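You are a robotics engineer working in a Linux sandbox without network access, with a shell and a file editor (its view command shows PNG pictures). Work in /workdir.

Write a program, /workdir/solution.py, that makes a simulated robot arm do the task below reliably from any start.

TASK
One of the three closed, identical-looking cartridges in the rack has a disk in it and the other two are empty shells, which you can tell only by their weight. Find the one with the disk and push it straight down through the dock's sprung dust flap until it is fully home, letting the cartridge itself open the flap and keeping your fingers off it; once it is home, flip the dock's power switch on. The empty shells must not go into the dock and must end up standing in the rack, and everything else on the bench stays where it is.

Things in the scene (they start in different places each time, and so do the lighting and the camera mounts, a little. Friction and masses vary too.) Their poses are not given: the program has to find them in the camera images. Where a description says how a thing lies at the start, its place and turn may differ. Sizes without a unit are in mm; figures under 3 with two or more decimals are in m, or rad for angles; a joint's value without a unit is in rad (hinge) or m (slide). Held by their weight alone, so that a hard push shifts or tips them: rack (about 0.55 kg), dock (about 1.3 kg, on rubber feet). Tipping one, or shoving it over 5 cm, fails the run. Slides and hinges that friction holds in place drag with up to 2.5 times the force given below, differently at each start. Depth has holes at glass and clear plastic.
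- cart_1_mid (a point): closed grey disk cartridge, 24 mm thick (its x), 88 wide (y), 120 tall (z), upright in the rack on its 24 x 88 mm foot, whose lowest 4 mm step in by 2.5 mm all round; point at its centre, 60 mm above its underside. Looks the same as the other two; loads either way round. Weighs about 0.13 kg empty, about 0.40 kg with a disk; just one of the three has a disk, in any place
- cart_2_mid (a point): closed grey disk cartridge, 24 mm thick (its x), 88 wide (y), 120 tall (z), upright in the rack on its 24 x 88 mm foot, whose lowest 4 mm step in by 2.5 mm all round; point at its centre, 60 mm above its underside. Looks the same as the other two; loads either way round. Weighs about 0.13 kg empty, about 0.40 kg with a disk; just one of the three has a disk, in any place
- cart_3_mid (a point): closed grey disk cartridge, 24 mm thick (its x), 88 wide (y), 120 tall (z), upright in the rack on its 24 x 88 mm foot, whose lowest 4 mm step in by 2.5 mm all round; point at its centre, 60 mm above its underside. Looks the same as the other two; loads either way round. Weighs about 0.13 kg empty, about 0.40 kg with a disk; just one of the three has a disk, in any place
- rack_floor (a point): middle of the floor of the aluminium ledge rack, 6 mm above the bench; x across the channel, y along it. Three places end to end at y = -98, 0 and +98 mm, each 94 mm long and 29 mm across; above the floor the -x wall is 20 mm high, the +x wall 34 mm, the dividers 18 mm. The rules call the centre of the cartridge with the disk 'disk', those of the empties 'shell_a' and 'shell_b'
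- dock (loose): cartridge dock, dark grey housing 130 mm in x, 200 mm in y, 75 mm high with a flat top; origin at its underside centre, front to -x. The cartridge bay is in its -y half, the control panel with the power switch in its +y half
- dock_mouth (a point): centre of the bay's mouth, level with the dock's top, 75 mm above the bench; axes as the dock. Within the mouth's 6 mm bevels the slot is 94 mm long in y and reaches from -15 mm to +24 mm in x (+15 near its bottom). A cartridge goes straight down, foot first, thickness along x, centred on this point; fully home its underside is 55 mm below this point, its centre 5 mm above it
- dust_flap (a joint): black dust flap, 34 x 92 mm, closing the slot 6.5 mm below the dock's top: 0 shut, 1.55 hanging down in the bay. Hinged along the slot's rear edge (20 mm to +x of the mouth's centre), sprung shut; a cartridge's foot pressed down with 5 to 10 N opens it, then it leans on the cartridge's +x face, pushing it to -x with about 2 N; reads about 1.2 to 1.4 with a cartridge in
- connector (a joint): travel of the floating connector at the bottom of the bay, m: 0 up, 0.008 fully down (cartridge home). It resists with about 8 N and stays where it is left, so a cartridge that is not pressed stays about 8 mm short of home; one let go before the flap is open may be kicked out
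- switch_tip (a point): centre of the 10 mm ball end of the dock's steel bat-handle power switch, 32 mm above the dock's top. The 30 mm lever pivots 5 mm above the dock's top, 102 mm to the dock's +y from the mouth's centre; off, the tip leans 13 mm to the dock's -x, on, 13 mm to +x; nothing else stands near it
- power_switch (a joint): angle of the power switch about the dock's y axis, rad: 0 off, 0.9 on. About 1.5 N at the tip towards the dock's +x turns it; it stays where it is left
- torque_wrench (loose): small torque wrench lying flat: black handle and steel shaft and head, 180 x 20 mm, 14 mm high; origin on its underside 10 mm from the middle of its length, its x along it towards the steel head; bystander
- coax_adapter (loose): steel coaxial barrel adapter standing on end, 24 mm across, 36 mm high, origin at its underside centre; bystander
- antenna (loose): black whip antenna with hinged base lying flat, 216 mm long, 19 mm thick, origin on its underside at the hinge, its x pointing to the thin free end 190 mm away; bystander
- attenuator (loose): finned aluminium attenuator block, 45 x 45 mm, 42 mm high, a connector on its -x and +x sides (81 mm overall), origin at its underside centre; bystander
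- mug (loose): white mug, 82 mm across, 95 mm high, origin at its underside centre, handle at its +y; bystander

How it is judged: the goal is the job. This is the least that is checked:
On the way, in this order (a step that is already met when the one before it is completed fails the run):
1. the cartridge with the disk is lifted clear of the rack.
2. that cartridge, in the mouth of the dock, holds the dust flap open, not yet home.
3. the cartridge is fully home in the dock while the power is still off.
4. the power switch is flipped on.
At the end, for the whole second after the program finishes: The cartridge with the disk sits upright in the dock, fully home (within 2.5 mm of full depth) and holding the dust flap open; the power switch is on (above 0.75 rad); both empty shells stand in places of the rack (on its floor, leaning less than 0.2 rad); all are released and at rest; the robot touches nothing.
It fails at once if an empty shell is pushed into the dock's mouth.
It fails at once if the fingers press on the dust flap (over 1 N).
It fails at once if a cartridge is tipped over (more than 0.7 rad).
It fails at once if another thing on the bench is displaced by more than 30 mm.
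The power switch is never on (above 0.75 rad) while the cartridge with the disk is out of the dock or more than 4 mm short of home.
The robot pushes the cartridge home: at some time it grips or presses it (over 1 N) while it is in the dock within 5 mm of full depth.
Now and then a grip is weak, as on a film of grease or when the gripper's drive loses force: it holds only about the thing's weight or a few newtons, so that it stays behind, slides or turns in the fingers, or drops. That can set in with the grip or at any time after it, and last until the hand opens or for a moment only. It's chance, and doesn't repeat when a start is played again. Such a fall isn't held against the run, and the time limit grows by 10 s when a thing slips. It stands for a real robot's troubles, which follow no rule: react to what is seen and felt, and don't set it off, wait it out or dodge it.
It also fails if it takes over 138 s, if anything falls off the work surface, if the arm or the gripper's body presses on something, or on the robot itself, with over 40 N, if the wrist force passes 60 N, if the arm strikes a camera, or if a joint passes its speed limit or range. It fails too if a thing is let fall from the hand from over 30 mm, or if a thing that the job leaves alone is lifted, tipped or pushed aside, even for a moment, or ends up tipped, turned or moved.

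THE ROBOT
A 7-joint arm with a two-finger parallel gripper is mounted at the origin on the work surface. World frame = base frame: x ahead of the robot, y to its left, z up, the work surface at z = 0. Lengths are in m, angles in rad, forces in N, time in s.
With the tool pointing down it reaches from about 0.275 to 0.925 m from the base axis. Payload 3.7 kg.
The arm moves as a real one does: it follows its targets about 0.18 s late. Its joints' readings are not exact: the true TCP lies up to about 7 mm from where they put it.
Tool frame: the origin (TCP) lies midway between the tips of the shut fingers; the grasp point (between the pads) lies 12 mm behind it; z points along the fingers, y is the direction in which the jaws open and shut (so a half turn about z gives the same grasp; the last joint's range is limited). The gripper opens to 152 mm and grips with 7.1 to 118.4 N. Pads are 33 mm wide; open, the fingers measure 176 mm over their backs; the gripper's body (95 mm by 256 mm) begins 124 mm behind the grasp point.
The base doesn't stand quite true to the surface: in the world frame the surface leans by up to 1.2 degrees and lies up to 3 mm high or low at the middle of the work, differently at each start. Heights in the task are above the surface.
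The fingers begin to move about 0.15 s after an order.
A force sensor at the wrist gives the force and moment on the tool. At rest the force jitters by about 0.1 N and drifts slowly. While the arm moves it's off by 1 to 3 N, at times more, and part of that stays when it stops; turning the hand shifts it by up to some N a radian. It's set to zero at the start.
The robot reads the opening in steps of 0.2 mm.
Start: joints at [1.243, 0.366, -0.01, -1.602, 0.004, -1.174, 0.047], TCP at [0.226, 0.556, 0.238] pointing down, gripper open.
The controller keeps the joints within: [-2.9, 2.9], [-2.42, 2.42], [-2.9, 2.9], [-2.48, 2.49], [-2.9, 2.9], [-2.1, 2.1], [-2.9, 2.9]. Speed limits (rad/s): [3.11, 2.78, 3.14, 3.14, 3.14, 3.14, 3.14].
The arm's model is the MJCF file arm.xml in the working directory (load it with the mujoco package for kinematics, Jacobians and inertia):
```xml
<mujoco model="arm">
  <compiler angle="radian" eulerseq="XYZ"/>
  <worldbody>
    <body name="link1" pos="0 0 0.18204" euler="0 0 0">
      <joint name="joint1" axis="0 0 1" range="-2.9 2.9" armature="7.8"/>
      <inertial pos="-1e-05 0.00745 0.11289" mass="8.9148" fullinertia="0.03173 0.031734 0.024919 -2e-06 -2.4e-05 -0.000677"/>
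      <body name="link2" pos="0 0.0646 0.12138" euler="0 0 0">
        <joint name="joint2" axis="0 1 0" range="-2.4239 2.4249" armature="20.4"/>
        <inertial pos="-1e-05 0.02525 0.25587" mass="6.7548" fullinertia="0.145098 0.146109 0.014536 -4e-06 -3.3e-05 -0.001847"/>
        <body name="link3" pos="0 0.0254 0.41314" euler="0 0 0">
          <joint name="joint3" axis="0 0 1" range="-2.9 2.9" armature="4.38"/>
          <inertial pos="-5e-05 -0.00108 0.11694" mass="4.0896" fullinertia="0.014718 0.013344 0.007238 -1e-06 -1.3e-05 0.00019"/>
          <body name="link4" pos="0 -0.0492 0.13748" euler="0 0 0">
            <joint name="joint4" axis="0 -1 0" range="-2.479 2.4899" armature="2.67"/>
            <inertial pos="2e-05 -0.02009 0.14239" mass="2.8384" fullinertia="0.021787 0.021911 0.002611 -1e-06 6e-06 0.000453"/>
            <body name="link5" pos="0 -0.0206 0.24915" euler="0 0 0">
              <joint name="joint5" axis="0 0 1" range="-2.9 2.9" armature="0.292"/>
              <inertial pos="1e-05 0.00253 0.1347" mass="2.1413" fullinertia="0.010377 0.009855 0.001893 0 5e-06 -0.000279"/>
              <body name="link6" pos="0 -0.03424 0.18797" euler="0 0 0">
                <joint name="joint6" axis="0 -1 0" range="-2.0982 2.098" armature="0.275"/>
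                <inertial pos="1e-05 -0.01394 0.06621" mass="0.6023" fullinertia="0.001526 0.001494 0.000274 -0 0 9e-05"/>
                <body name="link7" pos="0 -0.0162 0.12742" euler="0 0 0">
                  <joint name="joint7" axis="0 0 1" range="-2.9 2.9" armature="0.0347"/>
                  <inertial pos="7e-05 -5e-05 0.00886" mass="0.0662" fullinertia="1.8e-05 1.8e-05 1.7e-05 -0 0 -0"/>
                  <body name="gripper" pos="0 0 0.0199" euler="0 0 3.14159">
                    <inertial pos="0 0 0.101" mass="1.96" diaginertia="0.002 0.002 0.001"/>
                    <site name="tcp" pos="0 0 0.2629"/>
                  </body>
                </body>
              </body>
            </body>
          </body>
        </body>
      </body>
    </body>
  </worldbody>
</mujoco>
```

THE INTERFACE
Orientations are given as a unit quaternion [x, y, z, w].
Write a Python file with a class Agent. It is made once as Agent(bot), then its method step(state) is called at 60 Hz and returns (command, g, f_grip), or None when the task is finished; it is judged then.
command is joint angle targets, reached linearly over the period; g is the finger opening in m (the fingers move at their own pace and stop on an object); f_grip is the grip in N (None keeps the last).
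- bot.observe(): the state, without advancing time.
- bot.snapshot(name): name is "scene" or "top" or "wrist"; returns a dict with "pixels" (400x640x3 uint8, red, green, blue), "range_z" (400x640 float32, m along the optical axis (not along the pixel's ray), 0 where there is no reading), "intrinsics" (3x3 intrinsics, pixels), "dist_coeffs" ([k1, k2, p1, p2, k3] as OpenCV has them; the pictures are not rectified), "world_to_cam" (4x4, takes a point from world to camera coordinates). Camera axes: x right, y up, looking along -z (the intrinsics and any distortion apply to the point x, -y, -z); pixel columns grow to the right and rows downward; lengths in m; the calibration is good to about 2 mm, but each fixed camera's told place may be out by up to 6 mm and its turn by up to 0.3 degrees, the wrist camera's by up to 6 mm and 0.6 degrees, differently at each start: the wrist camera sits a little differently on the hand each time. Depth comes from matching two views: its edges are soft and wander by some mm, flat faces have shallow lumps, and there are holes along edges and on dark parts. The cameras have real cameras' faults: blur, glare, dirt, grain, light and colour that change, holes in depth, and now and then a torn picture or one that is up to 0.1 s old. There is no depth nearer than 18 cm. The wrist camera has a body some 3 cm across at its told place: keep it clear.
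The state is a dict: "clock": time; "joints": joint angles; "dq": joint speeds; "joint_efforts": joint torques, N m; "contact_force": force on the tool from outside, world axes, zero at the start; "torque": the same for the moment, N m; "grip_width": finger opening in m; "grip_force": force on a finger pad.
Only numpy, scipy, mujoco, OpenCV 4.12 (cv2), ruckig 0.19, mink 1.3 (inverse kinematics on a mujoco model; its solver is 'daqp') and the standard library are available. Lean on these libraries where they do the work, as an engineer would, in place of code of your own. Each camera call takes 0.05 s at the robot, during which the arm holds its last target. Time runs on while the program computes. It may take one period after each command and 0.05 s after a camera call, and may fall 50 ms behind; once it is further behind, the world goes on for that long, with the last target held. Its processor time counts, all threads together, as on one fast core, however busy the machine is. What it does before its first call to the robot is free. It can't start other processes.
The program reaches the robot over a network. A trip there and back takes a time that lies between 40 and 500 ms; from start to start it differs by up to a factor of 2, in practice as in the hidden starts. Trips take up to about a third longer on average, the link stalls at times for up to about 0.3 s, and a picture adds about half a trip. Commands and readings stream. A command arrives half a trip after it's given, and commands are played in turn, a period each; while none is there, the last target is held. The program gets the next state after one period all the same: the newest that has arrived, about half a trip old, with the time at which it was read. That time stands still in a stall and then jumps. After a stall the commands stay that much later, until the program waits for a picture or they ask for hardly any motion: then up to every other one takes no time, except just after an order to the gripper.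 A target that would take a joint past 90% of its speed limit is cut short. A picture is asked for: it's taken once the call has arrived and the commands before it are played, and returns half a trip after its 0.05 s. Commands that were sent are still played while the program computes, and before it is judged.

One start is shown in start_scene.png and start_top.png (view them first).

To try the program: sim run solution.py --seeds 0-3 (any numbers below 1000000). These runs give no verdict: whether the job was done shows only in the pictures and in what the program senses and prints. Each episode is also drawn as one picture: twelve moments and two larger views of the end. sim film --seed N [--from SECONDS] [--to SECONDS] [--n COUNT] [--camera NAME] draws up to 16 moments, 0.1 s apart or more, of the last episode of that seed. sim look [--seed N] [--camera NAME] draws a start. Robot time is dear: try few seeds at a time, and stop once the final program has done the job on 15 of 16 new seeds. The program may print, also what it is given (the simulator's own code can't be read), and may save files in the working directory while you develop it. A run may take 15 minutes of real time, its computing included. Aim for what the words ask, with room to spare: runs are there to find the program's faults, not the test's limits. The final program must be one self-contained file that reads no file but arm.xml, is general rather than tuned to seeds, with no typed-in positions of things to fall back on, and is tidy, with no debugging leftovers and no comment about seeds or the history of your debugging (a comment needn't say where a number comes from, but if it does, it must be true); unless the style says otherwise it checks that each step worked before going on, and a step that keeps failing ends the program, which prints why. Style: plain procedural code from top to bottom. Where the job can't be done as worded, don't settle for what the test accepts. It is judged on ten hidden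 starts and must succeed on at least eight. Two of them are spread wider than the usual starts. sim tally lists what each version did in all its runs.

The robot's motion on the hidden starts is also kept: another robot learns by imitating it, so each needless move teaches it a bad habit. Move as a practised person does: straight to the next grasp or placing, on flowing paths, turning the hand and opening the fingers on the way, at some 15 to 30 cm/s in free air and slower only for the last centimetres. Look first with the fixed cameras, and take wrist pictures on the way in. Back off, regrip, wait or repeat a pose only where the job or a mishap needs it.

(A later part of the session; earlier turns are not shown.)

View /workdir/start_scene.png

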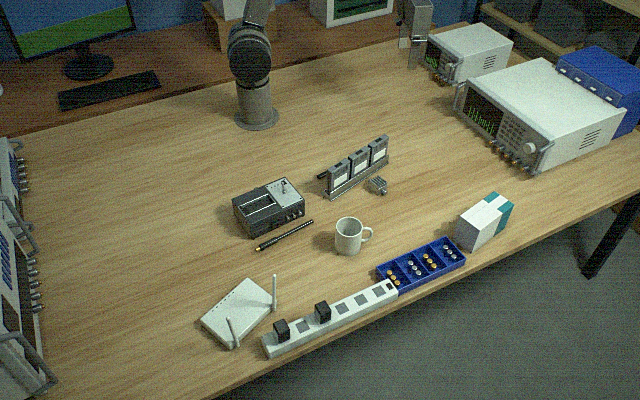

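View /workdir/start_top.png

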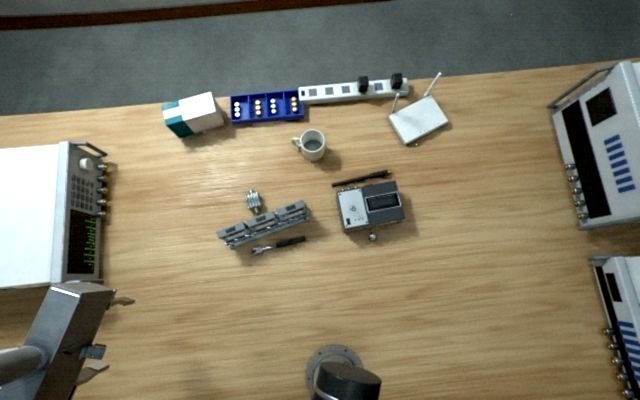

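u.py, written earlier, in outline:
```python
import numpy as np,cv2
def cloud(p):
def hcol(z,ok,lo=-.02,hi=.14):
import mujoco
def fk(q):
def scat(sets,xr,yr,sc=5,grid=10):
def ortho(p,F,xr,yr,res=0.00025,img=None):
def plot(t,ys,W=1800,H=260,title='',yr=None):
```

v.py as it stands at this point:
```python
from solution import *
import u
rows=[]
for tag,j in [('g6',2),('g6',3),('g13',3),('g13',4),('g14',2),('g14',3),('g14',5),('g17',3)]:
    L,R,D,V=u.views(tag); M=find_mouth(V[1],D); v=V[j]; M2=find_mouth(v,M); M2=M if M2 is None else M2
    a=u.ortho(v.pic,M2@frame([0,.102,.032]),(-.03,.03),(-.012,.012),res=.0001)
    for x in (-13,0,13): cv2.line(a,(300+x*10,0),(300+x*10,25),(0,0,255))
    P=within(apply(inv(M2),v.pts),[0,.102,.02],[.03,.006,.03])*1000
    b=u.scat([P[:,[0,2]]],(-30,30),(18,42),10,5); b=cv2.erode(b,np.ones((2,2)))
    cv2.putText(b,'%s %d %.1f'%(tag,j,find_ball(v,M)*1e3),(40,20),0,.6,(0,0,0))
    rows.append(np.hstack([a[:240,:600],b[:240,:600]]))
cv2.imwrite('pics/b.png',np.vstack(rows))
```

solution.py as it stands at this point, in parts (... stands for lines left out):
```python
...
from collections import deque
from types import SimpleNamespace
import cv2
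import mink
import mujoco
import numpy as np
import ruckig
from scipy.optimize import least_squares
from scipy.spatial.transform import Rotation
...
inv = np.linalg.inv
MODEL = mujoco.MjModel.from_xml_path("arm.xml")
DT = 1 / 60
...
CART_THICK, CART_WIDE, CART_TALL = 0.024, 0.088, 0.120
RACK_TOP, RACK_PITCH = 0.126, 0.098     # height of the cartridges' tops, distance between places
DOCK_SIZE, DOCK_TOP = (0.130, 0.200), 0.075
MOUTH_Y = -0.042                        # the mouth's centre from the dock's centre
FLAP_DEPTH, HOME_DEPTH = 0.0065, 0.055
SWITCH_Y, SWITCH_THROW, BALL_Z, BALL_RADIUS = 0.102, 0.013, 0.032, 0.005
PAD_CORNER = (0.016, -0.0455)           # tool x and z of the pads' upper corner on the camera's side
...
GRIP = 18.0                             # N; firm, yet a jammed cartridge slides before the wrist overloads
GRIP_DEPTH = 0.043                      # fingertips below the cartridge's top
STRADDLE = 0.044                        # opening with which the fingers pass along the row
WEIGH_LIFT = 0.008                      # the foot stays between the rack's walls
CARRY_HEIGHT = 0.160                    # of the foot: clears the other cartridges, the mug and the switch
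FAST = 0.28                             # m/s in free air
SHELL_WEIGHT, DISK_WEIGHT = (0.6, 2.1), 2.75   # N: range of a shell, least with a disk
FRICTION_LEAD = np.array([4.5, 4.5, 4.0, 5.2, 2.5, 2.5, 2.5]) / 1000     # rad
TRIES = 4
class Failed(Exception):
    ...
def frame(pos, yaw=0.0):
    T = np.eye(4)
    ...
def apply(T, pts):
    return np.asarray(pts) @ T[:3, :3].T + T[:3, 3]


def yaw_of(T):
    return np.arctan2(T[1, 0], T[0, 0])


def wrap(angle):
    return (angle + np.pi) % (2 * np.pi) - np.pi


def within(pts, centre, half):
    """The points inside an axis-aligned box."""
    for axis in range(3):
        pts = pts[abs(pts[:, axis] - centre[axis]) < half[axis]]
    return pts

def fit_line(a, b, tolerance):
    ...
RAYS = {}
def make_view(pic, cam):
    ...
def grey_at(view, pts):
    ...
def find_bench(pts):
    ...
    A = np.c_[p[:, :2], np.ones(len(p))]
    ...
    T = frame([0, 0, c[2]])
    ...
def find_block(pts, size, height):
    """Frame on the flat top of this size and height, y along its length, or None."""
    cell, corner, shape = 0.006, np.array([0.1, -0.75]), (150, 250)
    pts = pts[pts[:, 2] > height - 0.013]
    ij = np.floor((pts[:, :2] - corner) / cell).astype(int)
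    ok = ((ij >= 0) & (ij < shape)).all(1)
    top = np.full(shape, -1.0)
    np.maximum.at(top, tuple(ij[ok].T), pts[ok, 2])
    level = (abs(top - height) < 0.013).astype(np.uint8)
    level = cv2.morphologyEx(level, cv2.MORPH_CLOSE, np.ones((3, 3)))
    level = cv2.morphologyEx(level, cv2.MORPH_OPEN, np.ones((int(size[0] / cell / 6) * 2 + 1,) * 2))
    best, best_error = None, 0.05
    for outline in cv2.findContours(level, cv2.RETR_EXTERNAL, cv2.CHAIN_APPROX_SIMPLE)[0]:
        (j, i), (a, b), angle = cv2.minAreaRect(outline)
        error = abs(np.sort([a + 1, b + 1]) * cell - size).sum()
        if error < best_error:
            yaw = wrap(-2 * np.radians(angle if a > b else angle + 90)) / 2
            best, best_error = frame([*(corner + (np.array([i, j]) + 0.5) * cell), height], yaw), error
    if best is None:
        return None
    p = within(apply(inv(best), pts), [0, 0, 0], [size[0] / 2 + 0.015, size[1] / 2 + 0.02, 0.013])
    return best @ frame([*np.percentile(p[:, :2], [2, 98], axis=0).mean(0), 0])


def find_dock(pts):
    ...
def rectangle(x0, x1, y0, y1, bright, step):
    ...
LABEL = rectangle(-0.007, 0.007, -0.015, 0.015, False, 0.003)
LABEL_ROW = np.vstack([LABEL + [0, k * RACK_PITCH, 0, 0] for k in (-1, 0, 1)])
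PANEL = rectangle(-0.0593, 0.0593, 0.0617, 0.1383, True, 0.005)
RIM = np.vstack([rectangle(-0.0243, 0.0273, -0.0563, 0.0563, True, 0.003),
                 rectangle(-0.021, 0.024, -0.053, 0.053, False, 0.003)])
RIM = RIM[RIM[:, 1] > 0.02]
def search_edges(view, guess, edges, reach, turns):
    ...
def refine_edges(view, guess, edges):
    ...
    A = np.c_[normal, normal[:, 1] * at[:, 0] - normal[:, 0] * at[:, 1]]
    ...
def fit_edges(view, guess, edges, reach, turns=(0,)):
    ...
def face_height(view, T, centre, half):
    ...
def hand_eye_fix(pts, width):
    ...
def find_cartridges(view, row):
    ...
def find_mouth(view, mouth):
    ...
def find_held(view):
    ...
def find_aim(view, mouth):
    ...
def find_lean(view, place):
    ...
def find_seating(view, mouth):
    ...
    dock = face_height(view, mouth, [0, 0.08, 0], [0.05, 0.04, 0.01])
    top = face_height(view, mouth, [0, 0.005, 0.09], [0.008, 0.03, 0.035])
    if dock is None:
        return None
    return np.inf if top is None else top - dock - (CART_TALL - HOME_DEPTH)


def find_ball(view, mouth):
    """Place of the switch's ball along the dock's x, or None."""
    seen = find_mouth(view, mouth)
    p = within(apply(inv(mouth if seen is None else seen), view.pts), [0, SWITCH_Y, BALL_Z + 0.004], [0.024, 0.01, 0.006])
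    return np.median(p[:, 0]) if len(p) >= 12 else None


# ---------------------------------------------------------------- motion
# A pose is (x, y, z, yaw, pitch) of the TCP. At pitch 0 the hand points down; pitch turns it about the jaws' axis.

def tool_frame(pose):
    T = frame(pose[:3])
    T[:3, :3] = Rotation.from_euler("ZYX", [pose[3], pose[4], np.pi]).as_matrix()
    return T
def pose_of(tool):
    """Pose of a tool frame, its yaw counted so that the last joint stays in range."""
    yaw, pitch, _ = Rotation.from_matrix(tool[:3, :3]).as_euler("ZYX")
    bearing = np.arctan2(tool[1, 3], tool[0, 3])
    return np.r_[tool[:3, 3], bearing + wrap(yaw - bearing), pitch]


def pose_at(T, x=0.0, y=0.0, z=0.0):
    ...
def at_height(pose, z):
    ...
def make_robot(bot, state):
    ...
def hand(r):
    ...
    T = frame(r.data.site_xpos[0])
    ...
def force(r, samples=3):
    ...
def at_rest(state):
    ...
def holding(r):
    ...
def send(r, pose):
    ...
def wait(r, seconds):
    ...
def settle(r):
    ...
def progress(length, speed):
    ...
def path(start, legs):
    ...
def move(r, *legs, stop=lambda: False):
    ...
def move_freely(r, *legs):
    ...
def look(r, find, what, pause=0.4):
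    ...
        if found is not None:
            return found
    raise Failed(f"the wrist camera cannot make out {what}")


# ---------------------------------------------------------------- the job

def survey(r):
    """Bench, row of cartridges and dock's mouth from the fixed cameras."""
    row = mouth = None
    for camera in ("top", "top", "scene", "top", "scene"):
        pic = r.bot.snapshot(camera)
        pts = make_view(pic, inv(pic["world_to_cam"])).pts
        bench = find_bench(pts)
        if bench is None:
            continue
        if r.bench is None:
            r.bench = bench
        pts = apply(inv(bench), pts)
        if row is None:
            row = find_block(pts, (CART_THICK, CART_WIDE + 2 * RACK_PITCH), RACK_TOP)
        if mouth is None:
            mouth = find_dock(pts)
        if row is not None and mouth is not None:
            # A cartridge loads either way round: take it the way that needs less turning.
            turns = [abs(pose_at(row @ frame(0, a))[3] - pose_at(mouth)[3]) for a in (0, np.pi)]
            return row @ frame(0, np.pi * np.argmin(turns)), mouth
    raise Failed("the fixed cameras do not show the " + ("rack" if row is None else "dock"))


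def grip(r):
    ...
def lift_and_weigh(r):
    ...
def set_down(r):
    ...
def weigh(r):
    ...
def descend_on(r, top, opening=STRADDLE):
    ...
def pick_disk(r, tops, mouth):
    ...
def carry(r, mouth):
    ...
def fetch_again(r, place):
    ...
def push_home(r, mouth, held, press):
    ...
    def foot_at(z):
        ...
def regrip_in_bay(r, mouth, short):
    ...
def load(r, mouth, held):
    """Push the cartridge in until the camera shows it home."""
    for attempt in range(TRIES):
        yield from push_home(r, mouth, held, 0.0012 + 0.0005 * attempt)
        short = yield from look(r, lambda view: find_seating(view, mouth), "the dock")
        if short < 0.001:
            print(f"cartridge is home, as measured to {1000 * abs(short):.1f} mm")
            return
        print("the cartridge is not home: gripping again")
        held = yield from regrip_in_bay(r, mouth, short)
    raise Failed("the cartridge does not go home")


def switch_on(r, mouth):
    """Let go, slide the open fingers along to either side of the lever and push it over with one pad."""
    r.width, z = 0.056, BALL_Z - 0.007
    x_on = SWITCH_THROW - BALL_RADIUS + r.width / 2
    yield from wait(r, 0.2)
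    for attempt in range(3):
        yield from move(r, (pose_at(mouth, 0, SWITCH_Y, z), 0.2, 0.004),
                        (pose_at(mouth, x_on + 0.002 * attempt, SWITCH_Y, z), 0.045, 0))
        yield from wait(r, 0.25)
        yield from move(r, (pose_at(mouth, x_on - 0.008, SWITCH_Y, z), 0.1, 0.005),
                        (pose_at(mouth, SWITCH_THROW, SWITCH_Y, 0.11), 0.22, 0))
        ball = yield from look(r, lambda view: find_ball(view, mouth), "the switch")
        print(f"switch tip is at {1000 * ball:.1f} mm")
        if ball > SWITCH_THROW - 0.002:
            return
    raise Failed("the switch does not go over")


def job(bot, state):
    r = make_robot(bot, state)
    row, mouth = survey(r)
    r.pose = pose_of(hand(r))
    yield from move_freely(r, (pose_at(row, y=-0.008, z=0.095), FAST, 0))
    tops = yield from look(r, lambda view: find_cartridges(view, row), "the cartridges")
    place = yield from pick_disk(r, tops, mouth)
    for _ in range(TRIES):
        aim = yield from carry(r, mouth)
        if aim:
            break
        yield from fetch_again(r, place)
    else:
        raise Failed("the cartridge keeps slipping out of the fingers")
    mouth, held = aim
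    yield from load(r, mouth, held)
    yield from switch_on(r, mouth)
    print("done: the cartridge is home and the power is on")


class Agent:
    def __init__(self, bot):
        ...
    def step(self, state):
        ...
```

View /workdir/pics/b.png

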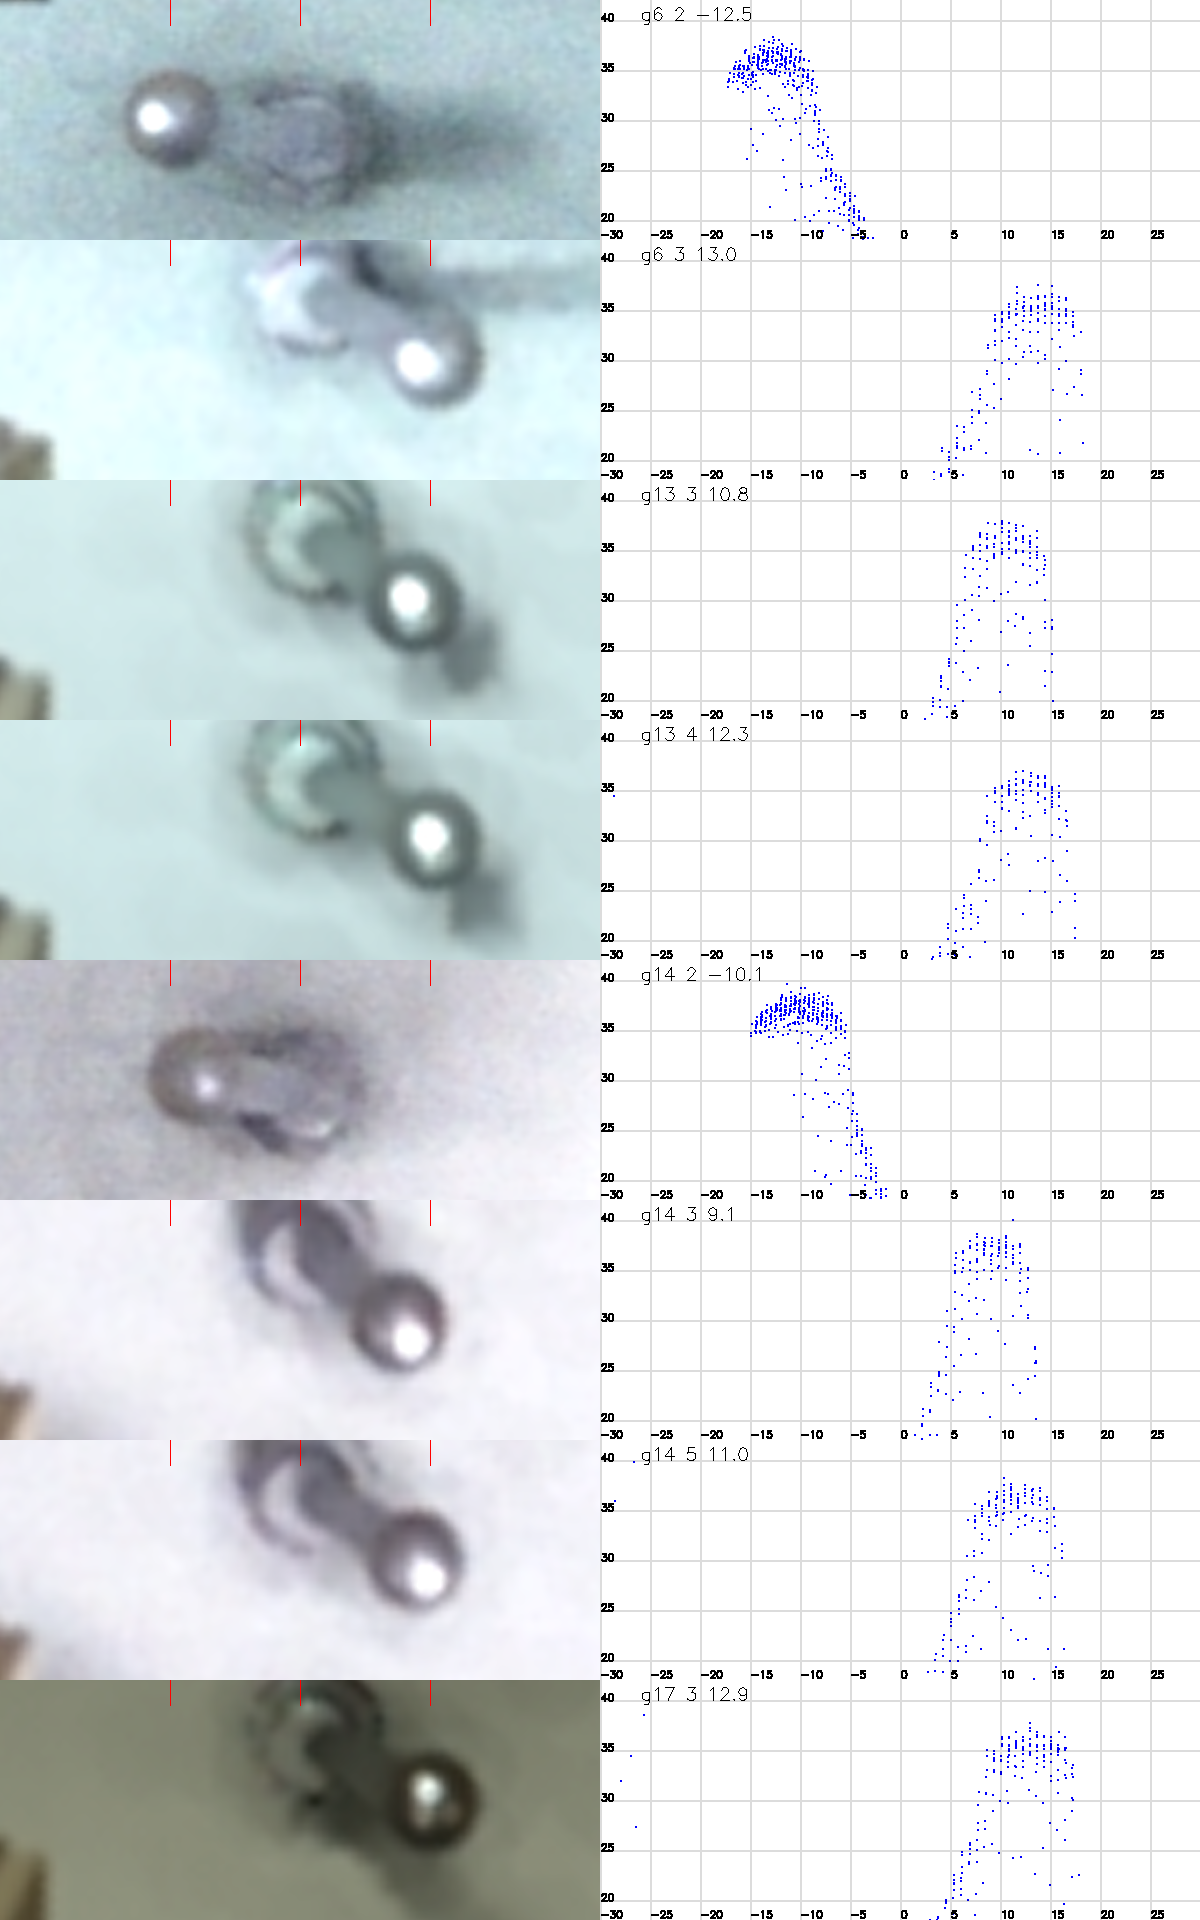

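```bash
cd /workdir; cat > v.py <<'E'
from solution import *
import u,pickle
np.set_printoptions(precision=1,suppress=True,linewidth=200)
for s in [1,2,3,4,5,6,8,9,10,11,12,13,14,15,16,17,18,19]:
    L,R,D,V=u.views(f'g{s}'); M=find_mouth(V[1],D); p=L['pics'][0][2]; B=find_bench(make_view(p,inv(p['world_to_cam'])).pts)
    S=L['steps'][V[2].i:V[3].i]
    H=np.array([(inv(B@M)@u.fk(a['joints']))[:3,3] for a,c in S])*1e3; G=np.array([a['grip_force'] for a,c in S]); W=np.array([a['grip_width'] for a,c in S])*1e3
    F=np.array([a['contact_force'] for a,c in S])@M[:3,:3]
    k=np.argmax((H[:,1]>90)&(G>0.5)); j=H[:,0].argmax()
    M2=find_mouth(V[3],M)
    print(s,'ball0 %.1f %.1f'%(find_ball(V[1],M)*1e3,find_ball(V[2],M)*1e3),'touch %.1f'%(H[k,0]-W[k]/2+5),'end %.1f'%(H[j,0]-W[j]/2+5),H[j,1:],F[j],'ball1 %.1f'%(find_ball(V[3],M)*1e3),'dock',(inv(M)@M2)[:2,3]*1e3,'at',M[:2,3]*1e3,'yaw %.2f'%yaw_of(M))
E
python v.py
```

```text
1 ball0 -11.1 -10.5 touch -11.0 end 13.6 [101.6  23.8] [-4.4  1.2 -1.3] ball1 11.6 dock [ 1.4 -0.7] at [471.7 103.2] yaw -0.05
2 ball0 -10.5 -10.3 touch -11.5 end 12.7 [102.2  23.4] [-5.2 -0.4 -1.7] ball1 12.9 dock [ 0.5 -0.6] at [ 448.  -311.9] yaw -0.25
3 ball0 -11.0 -11.1 touch -10.4 end 13.0 [100.9  23.4] [-5.8  1.1 -2.4] ball1 13.3 dock [ 0.4 -0.2] at [545.  210.9] yaw -0.19
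4 ball0 -10.5 -10.3 touch -10.8 end 12.0 [102.   23.1] [-3.8 -1.5 -1.2] ball1 13.0 dock [ 0.5 -0.6] at [ 528.6 -163.9] yaw -0.18
5 ball0 -12.7 -12.3 touch -12.9 end 13.5 [101.1  23.5] [-4.8  1.7 -1.3] ball1 12.8 dock [ 1.  -0.2] at [585.7 200.1] yaw -0.25
6 ball0 -13.0 -12.5 touch -14.5 end 12.5 [102.8  23.3] [-4.6 -0.5 -0.2] ball1 13.0 dock [ 2.  -0.6] at [ 575.1 -160.2] yaw -0.09
8 ball0 -10.9 -11.1 touch -12.1 end 12.5 [102.3  23.5] [-4.5 -0.4 -1.1] ball1 12.8 dock [ 1.  -0.1] at [ 450.9 -304. ] yaw -0.07
9 ball0 -12.0 -11.8 touch -11.6 end 12.5 [103.1  23.1] [-5.   3.2 -0.7] ball1 12.8 dock [ 0.  -0.5] at [634.5 167.5] yaw 0.24
10 ball0 -12.1 -12.1 touch -12.5 end 12.5 [102.6  23.3] [-5.9 -2.2 -1.9] ball1 13.0 dock [-0.   0.2] at [ 525.7 -350.4] yaw 0.19
11 ball0 -11.5 -11.2 touch -12.2 end 11.8 [101.9  23.3] [-5.3 -2.  -0.9] ball1 13.0 dock [-0.2 -0.7] at [ 393.5 -332. ] yaw -0.20
12 ball0 -10.0 -9.7 touch -9.8 end 12.4 [101.6  24.5] [-4.   1.8 -0.7] ball1 12.5 dock [-0.1 -0. ] at [543.2 249.6] yaw -0.22
13 ball0 -9.2 -9.3 touch -8.0 end 12.3 [102.   24.5] [-2.8  1.4 -0.3] ball1 10.8 dock [ 0.6 -0. ] at [520.9 325.5] yaw -0.27
14 ball0 -10.1 -10.1 touch -5.9 end 11.8 [102.5  24.5] [-3.7  1.3 -0.8] ball1 9.1 dock [ 1.7 -1.5] at [551.1 183.2] yaw 0.12
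15 ball0 -10.7 -10.4 touch -12.0 end 10.9 [101.9  24.5] [-6.4 -1.9 -1.6] ball1 13.1 dock [-0.1 -0.6] at [ 428.1 -250.2] yaw -0.08
16 ball0 -10.1 -10.1 touch -9.8 end 12.2 [102.   24.6] [-3.2  1.  -1.2] ball1 12.2 dock [ 0.1 -0.8] at [541.7 234.6] yaw 0.20
17 ball0 -10.4 -10.3 touch -10.5 end 12.3 [102.2  24.7] [-3.6 -0.2 -1.1] ball1 12.9 dock [ 0.1 -0.4] at [ 389.4 -320.6] yaw 0.07
18 ball0 -11.8 -12.0 touch -11.8 end 12.2 [102.1  24.6] [-3.1  2.2 -1.2] ball1 11.4 dock [ 0.8 -0.3] at [557.1 216.8] yaw 0.04
19 ball0 -12.1 -12.2 touch -13.1 end 11.9 [102.5  24.6] [-3.8  1.7 -1.4] ball1 12.4 dock [ 0.3 -0.3] at [414.1 244.3] yaw 0.03
```

```bash
cd /workdir; cat > v.py <<'E'
import pickle,glob,numpy as np,cv2,u
out=[]
for f in sorted(glob.glob('data/[efg]*.pkl')):
    L=pickle.load(open(f,'rb'))
    for j,(n,i,p,st) in enumerate(L['pics']):
        g=cv2.blur(p['pixels'].astype(np.float32).mean(2),(5,1)); d=abs(np.diff(g,axis=0)).mean(1)
        r=d[2:-2]/(np.maximum(d[:-4],d[4:])+.3); k=r[:345].argmax()
        out.append((r[k],f,j,n,k+2,p))
out.sort(key=lambda x:-x[0]); print(len(out))
for o in out[:10]: print(o[:5])
cv2.imwrite('pics/b.png',np.vstack([np.hstack([o[5]['pixels'][...,::-1] for o in out[:3]]),np.hstack([u.hcol(o[5]['range_z'],o[5]['range_z']>0,.18,1.4 if o[3]=='top' else .5) for o in out[:3]]),np.hstack([o[5]['pixels'][...,::-1] for o in out[3:6]])]))
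E
python v.py
```

View /workdir/pics/b.png

```text
135
(np.float32(18.857986), 'data/f0.pkl', 3, 'wrist', np.int64(131))
(np.float32(12.237359), 'data/f0.pkl', 5, 'wrist', np.int64(142))
(np.float32(8.5321), 'data/g10.pkl', 3, 'wrist', np.int64(150))
(np.float32(7.816679), 'data/g13.pkl', 3, 'wrist', np.int64(143))
(np.float32(7.602827), 'data/g9.pkl', 4, 'wrist', np.int64(158))
(np.float32(7.566547), 'data/f0.pkl', 4, 'wrist', np.int64(146))
(np.float32(7.045777), 'data/e2.pkl', 7, 'wrist', np.int64(133))
(np.float32(6.496571), 'data/e2.pkl', 6, 'wrist', np.int64(50))
(np.float32(6.4209614), 'data/e0.pkl', 5, 'wrist', np.int64(126))
(np.float32(6.3064566), 'data/f0.pkl', 6, 'wrist', np.int64(164))
```

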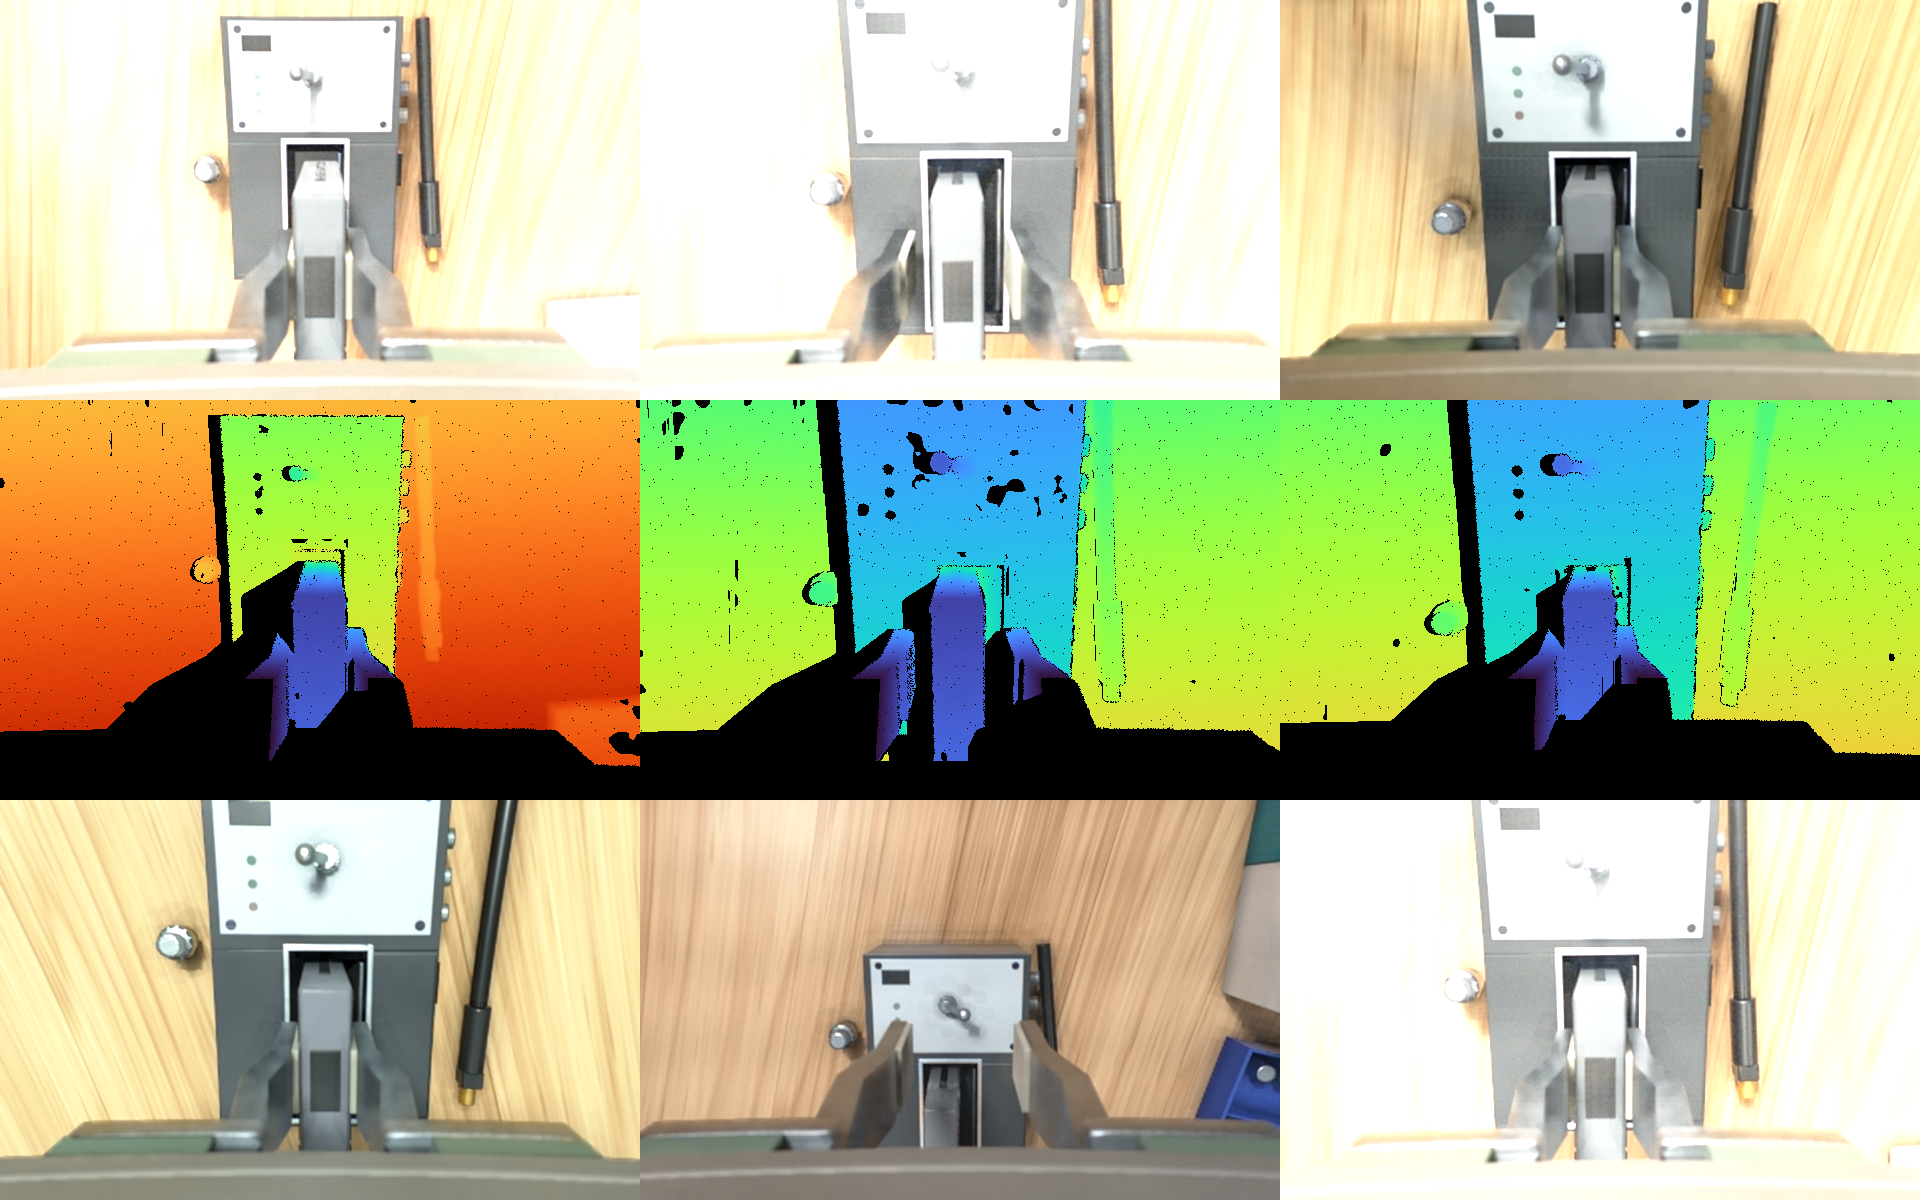

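```bash
cd /workdir; python - <<'E'
s=open('solution.py').read()
def rep(a,b):
    global s
    assert s.count(a)==1,a
    s=s.replace(a,b)
rep("MORPH_CLOSE, np.ones((3, 3))","MORPH_CLOSE, np.ones((5, 5))")
rep("""    pts = pts[pts[:, 2] > height - 0.013]
""","""    pts = pts[(pts[:, 2] > height - 0.013) & (np.hypot(pts[:, 0], pts[:, 1]) < 1.0)]
""")
rep('''    """Pose of a tool frame, its yaw counted so that the last joint stays in range."""
    yaw, pitch, _ = Rotation.from_matrix(tool[:3, :3]).as_euler("ZYX")
    bearing = np.arctan2(tool[1, 3], tool[0, 3])
    return np.r_[tool[:3, 3], bearing + wrap(yaw - bearing), pitch]
''','''    return np.r_[tool[:3, 3], Rotation.from_matrix(tool[:3, :3]).as_euler("ZYX")[:2]]
''')
rep("""def wrap(angle):
    return (angle + np.pi) % (2 * np.pi) - np.pi


""","")
rep("yaw = wrap(-2 * np.radians(angle if a > b else angle + 90)) / 2","yaw = -np.radians(angle if a > b else angle + 90)")
rep("""            # A cartridge loads either way round: take it the way that needs less turning.
            turns = [abs(pose_at(row @ frame(0, a))[3] - pose_at(mouth)[3]) for a in (0, np.pi)]
            return row @ frame(0, np.pi * np.argmin(turns)), mouth
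""","""            return min(row, row @ frame(0, np.pi), key=lambda way: turning(way, mouth)), mouth
""")
rep('''def survey(r):
''','''def turning(row, mouth):
    """How far the hand must turn between row and dock; a grasp near the last joint's limit counts extra."""
    x, y, _, yaw, _ = pose_at(row)
    return abs(yaw - pose_at(mouth)[3]) + 2 * np.pi * (abs(yaw - np.arctan2(y, x)) > 2.7)


def survey(r):
''')
rep('''"""Bench, row of cartridges and dock's mouth from the fixed cameras."""''','''"""Bench, row of cartridges (turned the handier way round) and dock's mouth from the fixed cameras."""''')
a=s.index("def find_ball"); b=s.index("# ---------------------------------------------------------------- motion")
s=s[:a]+'''def find_switch(view, mouth):
    """The mouth, in case the dock has shifted, and the place of the switch's ball along its x, or None."""
    seen = find_mouth(view, mouth)
    mouth = mouth if seen is None else seen
    p = within(apply(inv(mouth), view.pts), [0, SWITCH_Y, BALL_Z + 0.004], [0.024, 0.01, 0.006])
    return (mouth, np.median(p[:, 0])) if len(p) >= 12 else None


'''+s[b:]
a=s.index("def switch_on"); b=s.index("def job")
s=s[:a]+'''def switch_on(r, mouth):
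    """Let go, slide the open fingers along to either side of the lever and push it over with one pad."""
    def pad_at(x, rise=0.0):
        """The -x pad against the ball when that is at x."""
        return pose_at(mouth, x - BALL_RADIUS + r.width / 2, SWITCH_Y, BALL_Z - 0.007 + rise)

    r.width = 0.056
    yield from wait(r, 0.2)
    for attempt in range(TRIES):
        # The pad follows the ball's arc: rubbing on the ball would double the force and shove the dock.
        yield from move(r, (pad_at(-SWITCH_THROW - 0.010), 0.2, 0.004), (pad_at(-SWITCH_THROW), 0.045, 0.004),
                        (pad_at(-0.002, 0.005), 0.045, 0.004), (pad_at(SWITCH_THROW + 0.0015 * (attempt + 1)), 0.045, 0))
        yield from wait(r, 0.2)
        yield from move(r, (pad_at(SWITCH_THROW - 0.008), 0.1, 0.005),
                        (pose_at(mouth, SWITCH_THROW, SWITCH_Y, 0.11), 0.22, 0))
        mouth, ball = yield from look(r, lambda view: find_switch(view, mouth), "the switch")
        print(f"switch tip is at {1000 * ball:.1f} mm")
        if ball > SWITCH_THROW - 0.0025:
            return
    raise Failed("the switch does not go over")


'''+s[b:]
rep("0.0012 + 0.0005 * attempt","0.0008 + 0.0006 * attempt")
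rep("y=-0.008, z=0.095","y=-0.016, z=0.095")
open('solution.py','w').write(s)
E
cat > v.py <<'E'
from solution import *
import u,pickle,glob
np.set_printoptions(precision=1,suppress=True,linewidth=200)
pics=[(f,pickle.load(open(f,'rb'))['pics'][0][2]) for f in sorted(glob.glob('data/g*.pkl'))]
for s in range(4):
    o=pickle.load(open(f'data/s{s}.pkl','rb')); pics+=[(f'scene{s}',p) for p in o['scene']]
for f,p in pics:
    P=make_view(p,inv(p['world_to_cam'])).pts; B=find_bench(P); P=apply(inv(B),P); R=find_block(P,(.024,.284),.126); D=find_dock(P)
    if R is None or D is None: print(f,'none',R is None); continue
    l=apply(inv(D@frame([0,.042,0])),P); h=[within(l,[0,y,.01],[.018,.035,.035])[:,2].mean() for y in (-.042,.042)]
    q=within(apply(inv(R),P),[0,0,-.03],[.3,.13,.025]); q=np.sort(abs(q[abs(q[:,0])>.028][:,0]))
    print(f,R[:2,3]*1e3,'%.2f'%yaw_of(R),D[:2,3]*1e3,'%.2f'%yaw_of(D),'half %.1f'%((h[1]-h[0])*1e3),'near',q[5]*1e3 if len(q)>5 else None)
# kinematic test
def run(g,r):
    worst=0;qs=[]
    try:
        c=next(g)
        while True:
            qs.append(c[0]); T=u.fk(r.q); W=tool_frame(r.pose); worst=max(worst,np.linalg.norm(T[:3,3]-W[:3,3]),0.1*np.linalg.norm(T[:3,:3]-W[:3,:3]))
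            c=g.send(r.state)
    except StopIteration: return worst,np.array(qs)
for rk,dk in [((.6,.2,0),(.4,-.4,.7)),((.6,.2,-.7),(.35,-.4,.9)),((.45,-.4,.8),(.7,.35,-.7)),((.78,.3,.6),(.33,-.1,-.6)),((.35,.25,-.6),(.75,-.35,.6)),((.6,.2,0),(.5,-.3,3.0))]:
    st=dict(joints=np.array([1.243,.366,-.01,-1.602,.004,-1.174,.047]),grip_width=.15,clock=0)
    r=make_robot(None,st); r.bench=np.eye(4); r.pose=pose_of(hand(r)); R=frame([*rk[:2],.126],rk[2]); D=frame([*dk[:2],.075],dk[2]); R=min(R,R@frame(0,np.pi),key=lambda w:turning(w,D))
    legs=[pose_at(R,z=.095),pose_at(R,z=-.043),pose_at(R,y=-.098,z=-.043),pose_at(R,y=.098,z=-.043),pose_at(R,y=.098,z=.11),pose_at(D,z=.16),pose_at(D,z=.02),pose_at(D,y=.102,z=.02)]
    w,qs=run(move(r,*[(l,.28,0) for l in legs]),r); print(rk,dk,'err mm %.2f'%(w*1e3),qs.min(0),qs.max(0),abs(np.diff(qs,axis=0)).max()*60)
E
python v.py
```

```text
data/g0.pkl [615.1 131.3] -0.27 [ 540.3 -290.3] 0.13 half 8.0 near 107.42906711556898
data/g1.pkl [ 596.2 -126.2] -2.89 [468.6 112.8] -0.09 half 8.0 near 96.85854169129149
data/g10.pkl [555.4 244. ] -0.20 [ 523.4 -352. ] 0.17 half 9.1 near None
data/g11.pkl [447.8 118.5] -0.27 [ 388.9 -332.4] -0.20 half 7.6 near None
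data/g12.pkl [ 611.9 -242.6] -0.17 [548.4 253.2] -0.17 half 9.6 near 281.72680754249745
data/g13.pkl [ 484.9 -291.5] -0.14 [529.9 327.2] -0.21 half 8.2 near None
data/g14.pkl [ 469.5 -102.4] -2.94 [547.6 188.1] 0.08 half 6.0 near 245.81294177783252
data/g15.pkl [471.7 196.4] -0.26 [ 429.8 -246.3] -0.09 half 7.8 near 271.19365478199944
data/g16.pkl [ 461.9 -278.7] -0.09 [540.1 230. ] 0.19 half 7.4 near None
data/g17.pkl [485.2  93.3] -0.06 [ 382.3 -315.5] 0.00 half 7.2 near 229.14937243019273
data/g18.pkl [ 674.5 -107.2] -0.24 [560.5 218.5] 0.00 half 8.6 near 281.11970360337256
data/g19.pkl [ 552.4 -284.6] -0.23 [417.9 248.6] 0.00 half 8.1 near None
data/g2.pkl [579.5 177. ] -0.23 [ 454.3 -313.2] -0.24 half 6.7 near 191.21423977907227
data/g3.pkl [ 523.2 -300.9] -3.12 [548.1 206.8] -0.19 half 8.0 near None
data/g4.pkl [526.3 332.1] -0.22 [ 525.3 -165.6] -0.20 half 7.6 near 252.1546447710008
data/g5.pkl [ 429.4 -171.8] -0.12 [588.  199.6] -0.23 half 7.7 near None
data/g6.pkl [475.  188.8] -0.07 [ 572.3 -161.6] -0.08 half 8.1 near 270.11570645139443
data/g7.pkl [ 625.2 -160.4] -0.17 [577.1 256.8] 0.20 half 9.5 near None
data/g8.pkl [505.8 177.7] -2.99 [ 451.4 -303.8] -0.06 half 8.6 near None
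data/g9.pkl [ 451.1 -292.3] -3.00 [641.7 168. ] 0.19 half 6.8 near None
scene0 [609.8 133.2] -0.31 [ 536.6 -290.7] 0.12 half 9.2 near 29.629816548632505
scene0 [610.7 132.9] -0.29 [ 535.  -292.4] 0.09 half 7.8 near 31.24281552770336
scene1 [ 605.9 -140.1] -2.88 [479.2 102.3] -0.04 half 3.9 near 30.69301580888395
scene1 [ 606.3 -139.2] -2.90 [478.7 101.6] -0.05 half 4.7 near 33.342755423693916
scene2 [578.2 181.3] -0.22 [ 453.9 -308.3] -0.24 half 8.4 near 32.96930174550866
scene2 [577.6 179.7] -0.21 [ 455.9 -308.8] -0.18 half 9.6 near 30.083457393143664
scene3 [ 530.1 -302.5] -3.10 [552.6 205.5] -0.15 half 9.1 near 30.562022330266892
scene3 [ 530.2 -304. ] -3.09 [551.2 206.8] -0.17 half 8.3 near 31.478435002482374
(0.6, 0.2, 0) (0.4, -0.4, 0.7) err mm 3.02 [-1.1  0.2 -0.  -2.1 -0.1 -1.2 -2.9] [ 1.2  0.6  0.5 -1.4  0.  -0.7  0.1] 1.9999681637879396
(0.6, 0.2, -0.7) (0.35, -0.4, 0.9) err mm 57.10 [-2.   0.2 -0.  -2.4 -0.4 -1.3 -2.9] [ 1.2  0.7  1.5 -1.3  0.  -0.7  0.1] 1.999999462771631
(0.45, -0.4, 0.8) (0.7, 0.35, -0.7) err mm 0.00 [-0.7 -0.1 -0.  -2.1 -0.  -1.4 -0.4] [ 1.2  1.   0.  -0.9  0.  -0.7  0.2] 0.8571678243246961
(0.78, 0.3, 0.6) (0.33, -0.1, -0.6) err mm 0.00 [-0.2 -0.1 -0.  -2.3 -0.  -1.5 -1.9] [ 1.2  0.9  0.  -0.9  0.  -0.7  0.1] 0.9163679685546472
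(0.35, 0.25, -0.6) (0.75, -0.35, 0.6) err mm 0.00 [-0.4  0.1 -0.  -2.4 -0.  -1.5 -2.6] [ 1.2  0.9  0.  -0.9  0.  -0.6  0.1] 0.987546859311792
(0.6, 0.2, 0) (0.5, -0.3, 3.0) err mm 0.00 [-0.6  0.3 -0.  -1.8 -0.  -1.2  0.1] [ 1.2  0.6  0.  -1.5  0.  -0.9  2.1] 0.9917336753858752
```

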